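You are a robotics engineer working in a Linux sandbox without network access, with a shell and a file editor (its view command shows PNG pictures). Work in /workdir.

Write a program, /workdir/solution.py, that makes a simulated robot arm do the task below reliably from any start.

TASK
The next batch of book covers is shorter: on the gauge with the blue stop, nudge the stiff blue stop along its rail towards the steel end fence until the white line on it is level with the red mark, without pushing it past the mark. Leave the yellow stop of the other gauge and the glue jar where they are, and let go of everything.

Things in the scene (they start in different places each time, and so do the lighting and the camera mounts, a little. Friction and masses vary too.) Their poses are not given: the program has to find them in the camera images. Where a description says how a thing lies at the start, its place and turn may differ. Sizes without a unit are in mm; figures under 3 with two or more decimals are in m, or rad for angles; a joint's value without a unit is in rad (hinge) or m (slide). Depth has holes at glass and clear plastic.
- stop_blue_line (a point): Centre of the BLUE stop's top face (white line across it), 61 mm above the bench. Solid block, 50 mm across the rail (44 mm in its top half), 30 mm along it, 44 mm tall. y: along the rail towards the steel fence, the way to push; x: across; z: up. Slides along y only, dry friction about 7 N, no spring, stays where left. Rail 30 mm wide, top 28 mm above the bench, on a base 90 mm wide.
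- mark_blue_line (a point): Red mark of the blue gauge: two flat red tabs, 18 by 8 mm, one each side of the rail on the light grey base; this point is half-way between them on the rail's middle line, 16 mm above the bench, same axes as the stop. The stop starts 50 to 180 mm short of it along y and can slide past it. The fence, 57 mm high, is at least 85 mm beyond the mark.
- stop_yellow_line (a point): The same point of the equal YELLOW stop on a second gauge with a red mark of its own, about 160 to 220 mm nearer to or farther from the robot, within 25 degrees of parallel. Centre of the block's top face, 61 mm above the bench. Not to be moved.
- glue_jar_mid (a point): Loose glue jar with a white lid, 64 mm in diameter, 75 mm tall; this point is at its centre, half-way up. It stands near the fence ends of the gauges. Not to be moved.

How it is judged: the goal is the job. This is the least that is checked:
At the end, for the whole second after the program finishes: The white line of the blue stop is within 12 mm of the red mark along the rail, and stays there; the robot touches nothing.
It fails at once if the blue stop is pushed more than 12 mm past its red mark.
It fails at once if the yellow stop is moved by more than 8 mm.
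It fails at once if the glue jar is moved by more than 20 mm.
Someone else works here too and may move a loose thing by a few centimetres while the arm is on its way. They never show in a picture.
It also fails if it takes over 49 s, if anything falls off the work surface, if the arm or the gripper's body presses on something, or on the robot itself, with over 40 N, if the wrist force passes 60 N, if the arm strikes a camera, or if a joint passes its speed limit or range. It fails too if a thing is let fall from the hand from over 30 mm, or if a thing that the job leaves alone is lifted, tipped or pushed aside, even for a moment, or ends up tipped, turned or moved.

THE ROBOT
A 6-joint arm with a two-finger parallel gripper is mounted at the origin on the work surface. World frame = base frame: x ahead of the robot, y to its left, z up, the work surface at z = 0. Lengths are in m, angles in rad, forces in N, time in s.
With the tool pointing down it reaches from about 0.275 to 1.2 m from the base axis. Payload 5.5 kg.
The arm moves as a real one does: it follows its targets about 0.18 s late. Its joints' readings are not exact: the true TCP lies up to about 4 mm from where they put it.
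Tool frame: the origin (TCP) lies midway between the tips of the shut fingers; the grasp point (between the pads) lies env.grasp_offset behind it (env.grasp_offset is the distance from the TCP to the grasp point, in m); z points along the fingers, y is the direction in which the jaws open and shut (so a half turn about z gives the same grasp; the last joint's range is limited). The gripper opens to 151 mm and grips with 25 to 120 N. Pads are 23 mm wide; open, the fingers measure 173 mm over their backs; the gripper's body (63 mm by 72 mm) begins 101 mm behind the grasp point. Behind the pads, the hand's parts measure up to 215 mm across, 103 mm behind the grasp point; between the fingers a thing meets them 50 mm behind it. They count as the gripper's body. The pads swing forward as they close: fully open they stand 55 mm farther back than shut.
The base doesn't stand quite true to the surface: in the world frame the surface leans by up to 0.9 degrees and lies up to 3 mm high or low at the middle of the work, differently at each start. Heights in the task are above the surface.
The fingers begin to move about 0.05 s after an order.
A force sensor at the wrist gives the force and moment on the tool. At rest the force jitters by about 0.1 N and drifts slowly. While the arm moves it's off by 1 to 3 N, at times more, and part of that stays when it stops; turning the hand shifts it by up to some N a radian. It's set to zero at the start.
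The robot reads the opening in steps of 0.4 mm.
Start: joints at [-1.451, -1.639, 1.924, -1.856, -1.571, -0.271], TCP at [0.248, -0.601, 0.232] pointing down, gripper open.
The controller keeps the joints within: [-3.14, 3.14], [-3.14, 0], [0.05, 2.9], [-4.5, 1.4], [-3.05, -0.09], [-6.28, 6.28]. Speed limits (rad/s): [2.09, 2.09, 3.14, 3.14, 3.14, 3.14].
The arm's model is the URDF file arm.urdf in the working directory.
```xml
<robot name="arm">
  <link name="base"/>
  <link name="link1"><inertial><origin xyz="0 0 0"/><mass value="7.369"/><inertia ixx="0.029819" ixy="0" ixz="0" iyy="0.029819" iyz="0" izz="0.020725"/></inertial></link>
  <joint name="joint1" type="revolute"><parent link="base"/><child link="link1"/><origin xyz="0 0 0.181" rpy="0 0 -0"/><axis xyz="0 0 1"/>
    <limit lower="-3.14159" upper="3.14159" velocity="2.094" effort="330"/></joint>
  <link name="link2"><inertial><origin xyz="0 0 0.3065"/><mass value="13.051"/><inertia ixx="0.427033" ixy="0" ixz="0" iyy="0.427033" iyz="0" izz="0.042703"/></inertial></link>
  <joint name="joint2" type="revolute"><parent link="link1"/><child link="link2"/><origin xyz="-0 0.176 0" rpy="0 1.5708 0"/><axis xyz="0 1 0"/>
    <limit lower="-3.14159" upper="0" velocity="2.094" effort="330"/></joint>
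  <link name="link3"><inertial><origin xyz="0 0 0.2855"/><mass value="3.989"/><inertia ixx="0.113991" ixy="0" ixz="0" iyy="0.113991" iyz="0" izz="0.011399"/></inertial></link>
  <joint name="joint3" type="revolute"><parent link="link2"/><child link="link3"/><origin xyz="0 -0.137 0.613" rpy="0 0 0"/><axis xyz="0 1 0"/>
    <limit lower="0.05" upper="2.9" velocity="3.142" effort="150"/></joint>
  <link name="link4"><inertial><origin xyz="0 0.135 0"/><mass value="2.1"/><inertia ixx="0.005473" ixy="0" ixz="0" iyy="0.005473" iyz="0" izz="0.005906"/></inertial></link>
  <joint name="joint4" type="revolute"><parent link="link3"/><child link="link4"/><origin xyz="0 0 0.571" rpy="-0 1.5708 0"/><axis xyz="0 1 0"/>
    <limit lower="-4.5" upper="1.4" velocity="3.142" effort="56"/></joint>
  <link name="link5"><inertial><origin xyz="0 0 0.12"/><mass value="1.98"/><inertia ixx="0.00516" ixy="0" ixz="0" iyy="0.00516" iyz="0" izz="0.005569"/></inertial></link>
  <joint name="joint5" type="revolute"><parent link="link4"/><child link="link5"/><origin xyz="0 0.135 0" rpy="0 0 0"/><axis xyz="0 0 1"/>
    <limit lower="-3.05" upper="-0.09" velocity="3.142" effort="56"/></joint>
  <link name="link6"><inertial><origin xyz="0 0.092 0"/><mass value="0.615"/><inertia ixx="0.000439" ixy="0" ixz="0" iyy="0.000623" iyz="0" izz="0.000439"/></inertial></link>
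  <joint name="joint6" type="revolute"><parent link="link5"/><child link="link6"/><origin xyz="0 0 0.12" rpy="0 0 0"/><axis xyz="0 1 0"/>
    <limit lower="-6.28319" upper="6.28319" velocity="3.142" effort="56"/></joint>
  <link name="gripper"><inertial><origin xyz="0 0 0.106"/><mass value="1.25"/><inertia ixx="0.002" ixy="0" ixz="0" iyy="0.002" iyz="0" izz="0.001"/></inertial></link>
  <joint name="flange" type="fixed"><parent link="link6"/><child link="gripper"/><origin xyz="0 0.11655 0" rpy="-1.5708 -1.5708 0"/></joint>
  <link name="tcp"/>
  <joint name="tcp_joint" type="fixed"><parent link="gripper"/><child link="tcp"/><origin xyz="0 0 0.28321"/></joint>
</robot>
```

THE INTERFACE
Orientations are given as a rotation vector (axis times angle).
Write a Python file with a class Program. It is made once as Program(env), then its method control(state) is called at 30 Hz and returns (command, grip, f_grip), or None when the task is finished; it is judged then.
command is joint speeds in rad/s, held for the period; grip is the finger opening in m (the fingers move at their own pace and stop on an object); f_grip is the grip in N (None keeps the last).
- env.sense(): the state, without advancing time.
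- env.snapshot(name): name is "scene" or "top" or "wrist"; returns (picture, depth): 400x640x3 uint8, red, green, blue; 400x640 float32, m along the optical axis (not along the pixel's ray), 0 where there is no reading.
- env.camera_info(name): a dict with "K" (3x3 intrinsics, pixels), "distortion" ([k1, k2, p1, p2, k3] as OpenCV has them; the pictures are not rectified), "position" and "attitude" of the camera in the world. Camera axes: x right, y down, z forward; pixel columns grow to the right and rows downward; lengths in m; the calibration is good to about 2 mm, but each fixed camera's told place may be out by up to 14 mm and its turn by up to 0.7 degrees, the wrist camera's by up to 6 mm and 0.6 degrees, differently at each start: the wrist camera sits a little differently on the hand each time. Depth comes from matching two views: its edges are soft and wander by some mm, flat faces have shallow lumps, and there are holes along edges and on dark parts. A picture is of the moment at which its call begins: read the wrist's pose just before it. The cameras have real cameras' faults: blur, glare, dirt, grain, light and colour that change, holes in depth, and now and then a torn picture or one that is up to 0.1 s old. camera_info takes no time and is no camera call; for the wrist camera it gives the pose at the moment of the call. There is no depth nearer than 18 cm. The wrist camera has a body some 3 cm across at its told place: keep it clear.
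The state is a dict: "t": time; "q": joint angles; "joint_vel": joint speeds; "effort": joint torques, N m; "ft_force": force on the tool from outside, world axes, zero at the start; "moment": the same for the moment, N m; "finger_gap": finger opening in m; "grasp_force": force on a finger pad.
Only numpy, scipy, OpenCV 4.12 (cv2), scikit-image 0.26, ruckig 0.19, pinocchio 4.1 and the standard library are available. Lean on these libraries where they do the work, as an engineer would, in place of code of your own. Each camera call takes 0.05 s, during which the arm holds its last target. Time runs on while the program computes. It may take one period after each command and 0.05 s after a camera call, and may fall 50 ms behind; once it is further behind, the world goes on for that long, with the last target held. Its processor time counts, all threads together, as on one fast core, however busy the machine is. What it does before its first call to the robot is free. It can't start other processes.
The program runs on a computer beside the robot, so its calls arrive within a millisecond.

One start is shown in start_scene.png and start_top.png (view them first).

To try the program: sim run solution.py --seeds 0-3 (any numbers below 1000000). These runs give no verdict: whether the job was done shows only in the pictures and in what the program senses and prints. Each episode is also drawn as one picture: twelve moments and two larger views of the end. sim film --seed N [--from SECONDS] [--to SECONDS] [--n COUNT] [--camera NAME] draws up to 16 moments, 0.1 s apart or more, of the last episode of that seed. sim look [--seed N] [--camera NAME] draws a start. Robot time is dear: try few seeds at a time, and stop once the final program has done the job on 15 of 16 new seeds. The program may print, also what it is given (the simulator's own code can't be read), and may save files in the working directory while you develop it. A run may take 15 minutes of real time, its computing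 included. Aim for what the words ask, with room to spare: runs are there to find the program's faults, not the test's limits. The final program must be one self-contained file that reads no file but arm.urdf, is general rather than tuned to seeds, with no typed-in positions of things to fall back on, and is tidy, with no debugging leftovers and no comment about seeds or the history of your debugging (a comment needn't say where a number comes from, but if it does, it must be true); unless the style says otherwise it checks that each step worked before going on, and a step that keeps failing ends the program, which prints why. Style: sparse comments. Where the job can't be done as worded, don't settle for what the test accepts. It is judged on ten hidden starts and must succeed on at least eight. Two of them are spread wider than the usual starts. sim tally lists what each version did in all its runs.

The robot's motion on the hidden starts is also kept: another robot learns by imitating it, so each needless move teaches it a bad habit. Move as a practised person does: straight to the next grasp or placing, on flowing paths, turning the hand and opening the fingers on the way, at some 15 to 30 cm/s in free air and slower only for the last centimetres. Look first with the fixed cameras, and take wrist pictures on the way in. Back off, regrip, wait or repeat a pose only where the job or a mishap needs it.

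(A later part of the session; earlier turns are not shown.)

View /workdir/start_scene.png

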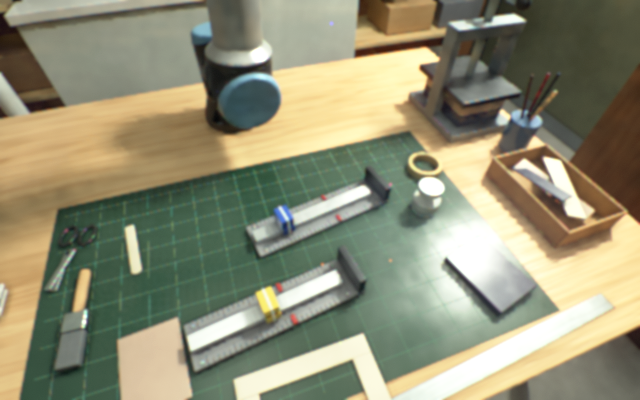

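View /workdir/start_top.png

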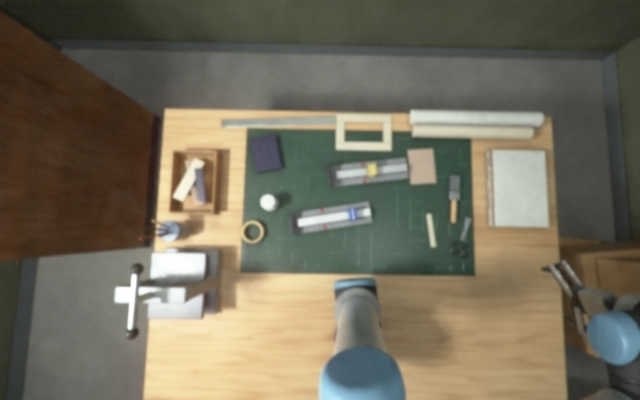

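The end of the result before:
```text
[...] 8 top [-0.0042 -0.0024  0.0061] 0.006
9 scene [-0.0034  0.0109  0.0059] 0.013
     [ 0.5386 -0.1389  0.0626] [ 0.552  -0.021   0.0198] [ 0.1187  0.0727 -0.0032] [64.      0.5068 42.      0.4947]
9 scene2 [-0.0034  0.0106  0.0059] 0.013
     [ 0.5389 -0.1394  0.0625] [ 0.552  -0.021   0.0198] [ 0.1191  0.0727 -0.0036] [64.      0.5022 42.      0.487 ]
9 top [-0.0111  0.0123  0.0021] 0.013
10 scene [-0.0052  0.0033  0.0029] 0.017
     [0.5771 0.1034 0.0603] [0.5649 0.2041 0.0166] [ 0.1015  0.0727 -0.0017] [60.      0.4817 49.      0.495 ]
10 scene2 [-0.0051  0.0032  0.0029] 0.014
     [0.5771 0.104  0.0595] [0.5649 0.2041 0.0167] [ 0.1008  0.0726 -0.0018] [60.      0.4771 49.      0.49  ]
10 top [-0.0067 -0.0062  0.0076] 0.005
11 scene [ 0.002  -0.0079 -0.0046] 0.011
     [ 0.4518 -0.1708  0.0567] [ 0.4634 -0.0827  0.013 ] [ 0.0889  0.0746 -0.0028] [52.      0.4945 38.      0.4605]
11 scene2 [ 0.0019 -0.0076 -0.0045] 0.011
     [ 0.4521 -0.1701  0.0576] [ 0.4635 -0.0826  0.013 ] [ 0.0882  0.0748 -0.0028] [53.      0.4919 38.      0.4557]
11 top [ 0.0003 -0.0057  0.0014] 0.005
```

```bash
cd /workdir; cat dev/per.py > dev/proto.py; cat >> dev/proto.py <<'E'
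import pinocchio as pin, pickle, time
from ruckig import Ruckig, InputParameter, OutputParameter, Result
DT=1/30
class Stroke:
    def __init__(s,delta,speed,acc=.5):
        L=np.linalg.norm(delta[:3]); s.axis=np.asarray(delta)/L; s.otg=Ruckig(1,DT); s.i=InputParameter(1); s.o=OutputParameter(1)
        s.i.target_position=[L]; s.i.max_velocity=[speed]; s.i.max_acceleration=[acc]; s.i.max_jerk=[acc*5]; s.done=False
    @property
    def left(s): return s.i.target_position[0]-s.i.current_position[0]
    def step(s):
        a=s.i.current_position[0]; s.done=s.otg.update(s.i,s.o)==Result.Finished; s.o.pass_to_input(s.i)
        return s.axis*(s.i.current_position[0]-a)
class Program:
    def __init__(s,env):
        s.m=pin.buildModelFromUrdf('arm.urdf'); s.d=s.m.createData(); s.f=s.m.getFrameId('tcp'); s.env=env
        s.strokes=[]; s.g=s.run(); s.q=None; s.log=[]; s.pics=[]
    def fk(s,q):
        pin.framesForwardKinematics(s.m,s.d,q); return s.d.oMf[s.f].copy()
    def pic(s):
        st=s.env.sense(); c=s.env.camera_info('wrist'); s.pics.append((st,(c,)+tuple(s.env.snapshot('wrist'))))
    def add(s,goal,v):
        k=Stroke(goal-s.goal,v); s.goal=goal; s.strokes.append(k); return k
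    def run(s):
        V=View(s.env.camera_info('scene'),*s.env.snapshot('scene')); c,m=max(find(V),key=lambda a:a[4][1])[:2]
        u=(m-c)[:2]; L=np.linalg.norm(u); u/=L; yaw=np.arctan2(u[1],u[0])-np.pi/2
        s.est=(c,m)
        k=s.add(np.r_[c[:2]-u*.06,.13,yaw],.28)
        while k.left>.06: yield
        s.pic()
        while k.left>.02: yield
        s.pic()
        while not k.done: yield
        for _ in range(12): yield
        s.pic()
        k=s.add(np.r_[c[:2]-u*.06,.045,yaw],.1)
        while not k.done: yield
        for _ in range(12): yield
        s.pic()
        k=s.add(np.r_[c[:2]+u*(L-.035),.045,yaw],.06); i=0
        while not k.done:
            i+=1
            if i%20==0: s.pic()
            if np.linalg.norm(s.st['ft_force'])>25: print('force'); return
            yield
        for _ in range(15): yield
        s.pic()
        k=s.add(s.goal+np.r_[-u*.03,.05,0],.15)
        while not k.done: yield
        for _ in range(10): yield
        s.pic()
    def control(s,st):
        s.st=st
        if s.q is None:
            s.q=st['q'].copy(); T=s.fk(s.q); s.pose=np.r_[T.translation,np.arctan2(T.rotation[1,0],T.rotation[0,0])]; s.goal=s.pose.copy()
        if next(s.g,True):
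            pickle.dump((s.log,s.pics,s.est),open('data/p_%d.pkl'%(time.time()*1000),'wb')); return None
        for k in s.strokes: s.pose=s.pose+k.step()
        Rt=Rotation.from_euler('xz',[np.pi,s.pose[3]]).as_matrix(); q=s.q.copy()
        for _ in range(3):
            T=s.fk(q); e=np.r_[s.pose[:3]-T.translation,pin.log3(Rt@T.rotation.T)]
            q+=np.linalg.solve(pin.computeFrameJacobian(s.m,s.d,q,s.f,pin.LOCAL_WORLD_ALIGNED),e)
        v=(q-s.q)/DT; s.q=q
        s.log.append((st,s.pose.copy(),s.fk(st['q']).translation.copy(),q))
        return v,0.0,40
E
sim run dev/proto.py --seeds 0-1; ls data pics
```

```text
seed 0: ran (12.07 s)
  peaks (forces smoothed over 0.04 s; joint_speed as a share of its limit): {'wrist_N': 12.0, 'joint_speed': 0.27}
seed 1: ran (11.28 s)
  peaks (forces smoothed over 0.04 s; joint_speed as a share of its limit): {'wrist_N': 11.15, 'joint_speed': 0.23}
seed 0 drawn, picture: /workdir/pics/film_14_0.png
seed 1 drawn, picture: /workdir/pics/film_14_1.png
2 run
data:
p_1799216386493.pkl
p_1799216387432.pkl
s0.pkl
s1.pkl
s10.pkl
s11.pkl
s2.pkl
s3.pkl
s4.pkl
s5.pkl
s6.pkl
s7.pkl
s8.pkl
s9.pkl

pics:
all_scene.png
all_top.png
film_14_0.png
film_14_1.png
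o.png
w.png
```

```bash
cd /workdir; cat > dev/v3.py <<'E'
import pickle,cv2,numpy as np,glob
np.set_printoptions(precision=4,suppress=True,linewidth=200)
ims=[]
for f in sorted(glob.glob('data/p_*')):
    log,pics,est=pickle.load(open(f,'rb'))
    P=[p[1][1][...,::-1] for p in pics]; P=P[:5]+P[-4:]
    ims+=P
h=lambda p: cv2.applyColorMap(np.clip((p[1][2]-.15)/.25*255,0,255).astype('u1'),cv2.COLORMAP_TURBO)
ims+=[h(pics[i]) for i in (2,3,-2)]
cv2.imwrite('pics/wr.png',np.vstack([np.hstack(ims[i*3:i*3+3]) for i in range(3)]))
cv2.imwrite('pics/wr2.png',np.vstack([np.hstack(ims[i*3:i*3+3]) for i in range(3,7)]))
for i,(st,pose,p,q) in enumerate(log):
    if i%4==0 or 188<i<205: print(i,round(st['t'],3),pose,p-pose[:3],np.round(np.linalg.norm(p-log[i-1][2])/(st['t']-log[i-1][0]['t']),3),st['ft_force'].round(1),round(st['finger_gap'],3))
print([round(p[0]['t'],3) for p in pics])
E
python3 dev/v3.py
```

View /workdir/pics/wr.png

View /workdir/pics/wr2.png

View /workdir/pics/film_14_0.png

```text
0 0.0 [ 0.2476 -0.601   0.232  -1.18  ] [-0. -0.  0.] -0.071 [0. 0. 0.] 0.151
4 0.183 [ 0.2485 -0.5993  0.2317 -1.1768] [-0.0009 -0.0016  0.0003] 0.002 [ 0.   0.1 -0. ] 0.143
8 0.317 [ 0.2528 -0.5917  0.2302 -1.162 ] [-0.0046 -0.0083  0.0016] 0.017 [-0.4 -0.5  0.3] 0.124
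12 0.45 [ 0.2613 -0.5764  0.2272 -1.1324] [-0.0102 -0.0185  0.0036] 0.064 [-0.2 -0.7  0.5] 0.1
16 0.583 [ 0.2741 -0.5534  0.2228 -1.088 ] [-0.0165 -0.0298  0.0057] 0.127 [-1.6 -0.6 -0.8] 0.075
20 0.717 [ 0.2906 -0.5237  0.217  -1.0308] [-0.0223 -0.0405  0.0079] 0.19 [-1.3 -1.2  0. ] 0.054
24 0.85 [ 0.3084 -0.4917  0.2108 -0.9689] [-0.0255 -0.0467  0.0092] 0.245 [-0.5 -1.3  0.1] 0.032
28 0.983 [ 0.3263 -0.4595  0.2045 -0.9068] [-0.0264 -0.0487  0.0096] 0.271 [-1.3 -0.6 -0.8] 0.011
32 1.117 [ 0.3442 -0.4273  0.1983 -0.8447] [-0.0266 -0.0492  0.0097] 0.277 [-1.3  0.6  0. ] 0.0
36 1.25 [ 0.3621 -0.3952  0.192  -0.7826] [-0.0266 -0.0493  0.0097] 0.28 [-1.2  0.1 -0. ] 0.0
40 1.383 [ 0.38   -0.363   0.1858 -0.7205] [-0.0266 -0.0494  0.0097] 0.28 [-0.6  1.1  0.1] 0.0
44 1.517 [ 0.3979 -0.3308  0.1795 -0.6584] [-0.0266 -0.0494  0.0097] 0.279 [-0.7  0.8 -0.3] 0.0
48 1.65 [ 0.4158 -0.2987  0.1733 -0.5963] [-0.0265 -0.0494  0.0096] 0.28 [-1.1  0.6  0.9] 0.0
52 1.783 [ 0.4337 -0.2665  0.167  -0.5342] [-0.0265 -0.0495  0.0097] 0.281 [-2.9  0.4 -0.6] 0.0
56 1.917 [ 0.4516 -0.2344  0.1608 -0.4721] [-0.0265 -0.0495  0.0096] 0.279 [-0.9 -0.3  0.4] 0.0
60 2.05 [ 0.4695 -0.2022  0.1545 -0.41  ] [-0.0266 -0.0496  0.0096] 0.28 [-0.7 -0.1  0.1] -0.0
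64 2.183 [ 0.4874 -0.17    0.1483 -0.3479] [-0.0266 -0.0496  0.0095] 0.28 [-2.8 -0.1 -0.4] 0.0
68 2.317 [ 0.5049 -0.1386  0.1421 -0.2871] [-0.0262 -0.049   0.0095] 0.279 [-2.4  0.7  1.2] 0.0
72 2.5 [ 0.5198 -0.1117  0.1369 -0.2354] [-0.0179 -0.0336  0.0065] 0.254 [-1.6  1.3 -0.6] -0.0
76 2.633 [ 0.5306 -0.0924  0.1332 -0.1981] [-0.0166 -0.0308  0.006 ] 0.186 [-2.4 -0.6  0. ] 0.0
80 2.817 [ 0.5371 -0.0808  0.1309 -0.1756] [-0.0098 -0.018   0.0035] 0.118 [-2.1 -0.3 -0.2] -0.0
84 2.95 [ 0.5395 -0.0765  0.1301 -0.1673] [-0.0057 -0.0105  0.0021] 0.09 [-1.9 -0.1  0.1] -0.0
88 3.083 [ 0.5397 -0.0761  0.13   -0.1665] [-0.002  -0.0037  0.0007] 0.046 [-1.8  0.1 -0. ] -0.0
92 3.217 [ 0.5397 -0.0761  0.13   -0.1665] [-0.0006 -0.001   0.0002] 0.014 [-2.3 -0.9  0. ] 0.0
96 3.35 [ 0.5397 -0.0761  0.13   -0.1665] [-0.0001 -0.0002  0.    ] 0.004 [-2.4 -0.9  0.2] -0.0
100 3.483 [ 0.5397 -0.0761  0.13   -0.1665] [-0.     -0.0001  0.    ] 0.001 [-2.5 -0.8  0. ] 0.0
104 3.667 [ 0.5397 -0.0761  0.129  -0.1665] [-0.    -0.     0.001] 0.0 [-2.5 -0.8 -0.1] 0.0
108 3.8 [ 0.5397 -0.0761  0.1223 -0.1665] [ 0.0001 -0.      0.007 ] 0.01 [-2.5 -0.8  0.4] 0.0
112 3.933 [ 0.5397 -0.0761  0.11   -0.1665] [ 0.0002 -0.0001  0.0151] 0.047 [-2.8 -0.5  0.1] 0.0
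116 4.067 [ 0.5397 -0.0761  0.0967 -0.1665] [ 0.0002 -0.0001  0.019 ] 0.083 [-2.4 -0.8  1. ] 0.0
120 4.2 [ 0.5397 -0.0761  0.0833 -0.1665] [ 0.0002 -0.0001  0.02  ] 0.096 [-2.1 -1.1  0.5] 0.0
124 4.333 [ 0.5397 -0.0761  0.07   -0.1665] [ 0.0001 -0.0001  0.0203] 0.099 [-2.8 -0.7  0. ] 0.0
128 4.467 [ 0.5397 -0.0761  0.0569 -0.1665] [ 0.0001 -0.0001  0.0201] 0.099 [-2.5 -0.2 -0.6] 0.0
132 4.6 [ 0.5397 -0.0761  0.0476 -0.1665] [ 0.0001 -0.      0.0163] 0.096 [-2.1 -0.4 -0.2] 0.0
136 4.733 [ 0.5397 -0.0761  0.0451 -0.1665] [-0.     0.     0.008] 0.068 [-2.2 -1.  -0.3] 0.0
140 4.867 [ 0.5397 -0.0761  0.045  -0.1665] [-0.0001  0.0001  0.0023] 0.028 [-2.4 -0.9 -0.3] 0.0
144 5.0 [ 0.5397 -0.0761  0.045  -0.1665] [-0.0001  0.      0.0006] 0.007 [-2.4 -0.7 -0.1] 0.0
148 5.133 [ 0.5397 -0.0761  0.045  -0.1665] [-0.      0.      0.0001] 0.002 [-2.6 -0.8 -0.1] 0.0
152 5.317 [ 0.5397 -0.076   0.045  -0.1665] [-0.     -0.0001  0.    ] 0.0 [-2.6 -0.8  0. ] 0.0
156 5.45 [ 0.5402 -0.0729  0.045  -0.1665] [-0.0005 -0.0031  0.    ] 0.003 [-2.6 -0.9  0.1] 0.0
160 5.583 [ 0.5415 -0.0655  0.045  -0.1665] [-0.0014 -0.0085  0.    ] 0.024 [-2.6 -1.2  0.2] 0.0
164 5.717 [ 0.5428 -0.0576  0.045  -0.1665] [-0.0018 -0.0111  0.    ] 0.048 [-2.3 -1.3  0.1] 0.0
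168 5.85 [ 0.5441 -0.0498  0.045  -0.1665] [-0.002  -0.0118  0.    ] 0.057 [-2.3 -1.  -0.2] -0.0
172 6.033 [ 0.5454 -0.0419  0.045  -0.1665] [-0.0016 -0.0098 -0.    ] 0.046 [-2.3 -0.7  0. ] 0.0
176 6.167 [ 0.5468 -0.034   0.045  -0.1665] [-0.0019 -0.0114  0.    ] 0.051 [-2.8 -1.   0.3] 0.0
180 6.3 [ 0.5481 -0.0261  0.045  -0.1665] [-0.002  -0.0119  0.    ] 0.058 [-2.5 -1.1 -1. ] -0.0
184 6.433 [ 0.5494 -0.0182  0.045  -0.1665] [-0.002  -0.0127  0.0001] 0.059 [-4.6 -8.5 -0.5] -0.0
188 6.567 [ 0.5507 -0.0103  0.045  -0.1665] [-0.002  -0.0128  0.0001] 0.06 [-5.2 -8.9  0.6] -0.0
189 6.6 [ 0.5511 -0.0083  0.045  -0.1665] [-0.002  -0.0128  0.0001] 0.06 [-4.9 -8.7  1. ] -0.0
190 6.633 [ 0.5514 -0.0064  0.045  -0.1665] [-0.002  -0.0128  0.0001] 0.06 [-5.  -8.3  1.5] -0.0
191 6.717 [ 0.5517 -0.0044  0.045  -0.1665] [-0.0015 -0.0101  0.0002] 0.057 [-4.5 -7.9  2.2] -0.0
192 6.75 [ 0.5521 -0.0024  0.045  -0.1665] [-0.0016 -0.0105  0.0002] 0.047 [-4.8 -8.1  2.3] -0.0
193 6.783 [ 0.5524 -0.0004  0.045  -0.1665] [-0.0017 -0.011   0.0002] 0.045 [-5.3 -8.3  2.3] -0.0
194 6.817 [ 0.5527  0.0015  0.045  -0.1665] [-0.0017 -0.0114  0.0002] 0.046 [-5.1 -8.4  2.5] -0.0
195 6.85 [ 0.5531  0.0035  0.045  -0.1665] [-0.0018 -0.0118  0.0002] 0.049 [-4.8 -8.4  3.3] -0.0
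196 6.883 [ 0.5534  0.0055  0.045  -0.1665] [-0.0018 -0.0121  0.0002] 0.051 [-5.3 -8.3  3.7] -0.0
197 6.917 [ 0.5537  0.0074  0.045  -0.1665] [-0.0018 -0.0123  0.0002] 0.054 [-6.1 -8.3  3.9] -0.0
198 6.95 [ 0.5541  0.0094  0.045  -0.1665] [-0.0018 -0.0124  0.0002] 0.056 [-5.8 -8.2  4.2] -0.0
199 6.983 [ 0.5544  0.0114  0.045  -0.1665] [-0.0019 -0.0126  0.0002] 0.057 [-5.7 -8.2  4.4] -0.0
200 7.017 [ 0.5547  0.0134  0.045  -0.1665] [-0.0019 -0.0126  0.0003] 0.058 [-6.  -8.3  4.5] -0.0
201 7.05 [ 0.5551  0.0153  0.045  -0.1665] [-0.0019 -0.0127  0.0003] 0.058 [-5.9 -8.6  5. ] -0.0
202 7.083 [ 0.5554  0.0173  0.045  -0.1665] [-0.0019 -0.0127  0.0003] 0.059 [-5.8 -8.2  5.1] -0.0
203 7.117 [ 0.5557  0.0193  0.045  -0.1665] [-0.0019 -0.0128  0.0003] 0.059 [-6.3 -7.9  5.6] -0.0
204 7.15 [ 0.556   0.0212  0.045  -0.1665] [-0.0018 -0.0128  0.0003] 0.059 [-6.1 -7.8  6.1] -0.0
208 7.283 [ 0.5574  0.0291  0.045  -0.1665] [-0.0018 -0.0128  0.0004] 0.06 [-6.4 -8.1  6.7] -0.0
212 7.467 [ 0.5587  0.037   0.045  -0.1665] [-0.0014 -0.0105  0.0004] 0.047 [-7.  -7.7  8. ] -0.0
216 7.6 [ 0.56    0.0449  0.045  -0.1665] [-0.0016 -0.0121  0.0004] 0.052 [-6.4 -8.1  7.5] -0.0
220 7.733 [ 0.5614  0.0528  0.045  -0.1665] [-0.0016 -0.0127  0.0004] 0.058 [-6.4 -7.8  7.9] -0.0
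224 7.867 [ 0.5627  0.0607  0.045  -0.1665] [-0.0016 -0.0128  0.0005] 0.059 [-5.9 -8.2  8.2] -0.0
228 8.0 [ 0.564   0.0686  0.045  -0.1665] [-0.0016 -0.0128  0.0005] 0.06 [-6.1 -8.4  8. ] -0.0
232 8.183 [ 0.5653  0.0765  0.045  -0.1665] [-0.0012 -0.0105  0.0005] 0.047 [-5.2 -7.9  7.9] -0.0
236 8.317 [ 0.5667  0.0844  0.045  -0.1665] [-0.0014 -0.0121  0.0005] 0.052 [-5.8 -8.4  9.1] -0.0
240 8.45 [ 0.568   0.0923  0.045  -0.1665] [-0.0014 -0.0126  0.0006] 0.058 [-5.4 -8.5  8.4] -0.0
244 8.583 [ 0.5692  0.0997  0.045  -0.1665] [-0.0014 -0.0123  0.0006] 0.059 [-4.8 -8.3  7.8] -0.0
248 8.717 [ 0.5698  0.103   0.045  -0.1665] [-0.0006 -0.0081  0.0006] 0.054 [-4.2 -8.2  8.5] -0.0
252 8.9 [ 0.5698  0.1032  0.045  -0.1665] [ 0.0004 -0.0022  0.0006] 0.019 [-3.9 -7.8  7.7] -0.0
256 9.033 [ 0.5698  0.1032  0.045  -0.1665] [ 0.0006 -0.0011  0.0006] 0.005 [-3.8 -7.9  8.2] -0.0
260 9.167 [ 0.5698  0.1032  0.045  -0.1665] [ 0.0006 -0.0008  0.0006] 0.001 [-3.9 -7.8  7.9] -0.0
264 9.3 [ 0.5698  0.1032  0.045  -0.1665] [ 0.0007 -0.0007  0.0006] 0.0 [-3.9 -7.8  8. ] -0.0
268 9.483 [ 0.5698  0.1031  0.0451 -0.1665] [ 0.0007 -0.0006  0.0005] 0.0 [-3.9 -7.8  7.9] -0.0
272 9.617 [ 0.5695  0.1015  0.0479 -0.1665] [ 0.0009  0.0009 -0.0022] 0.002 [-1.5 -7.2  3.5] -0.0
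276 9.75 [ 0.5686  0.0959  0.0572 -0.1665] [ 0.001   0.006  -0.0103] 0.022 [-2.6 -0.7 -0.6] -0.0
280 9.883 [ 0.5672  0.0877  0.0712 -0.1665] [ 0.0016  0.0106 -0.018 ] 0.074 [-2.6 -0.6 -0.8] -0.0
284 10.017 [ 0.5659  0.0797  0.0847 -0.1665] [ 0.002   0.0119 -0.0202] 0.111 [-2.8 -0.  -0.9] -0.0
288 10.15 [ 0.565   0.0748  0.093  -0.1665] [ 0.0017  0.009  -0.0153] 0.111 [-2.4 -0.2 -0.3] 0.0
292 10.283 [ 0.5648  0.0736  0.095  -0.1665] [ 0.001   0.0042 -0.007 ] 0.074 [-2.6 -1.2  0.4] 0.0
296 10.417 [ 0.5648  0.0736  0.095  -0.1665] [ 0.0004  0.0012 -0.002 ] 0.028 [-2.6 -0.8  0.6] 0.0
300 10.55 [ 0.5648  0.0736  0.095  -0.1665] [ 0.0001  0.0003 -0.0005] 0.007 [-2.3 -0.6  0.1] 0.0
304 10.683 [ 0.5648  0.0736  0.095  -0.1665] [ 0.      0.0001 -0.0001] 0.002 [-2.3 -0.6  0. ] 0.0
[2.417, 2.667, 3.517, 5.233, 5.917, 6.633, 7.35, 8.067, 8.783, 9.4, 10.717]
```

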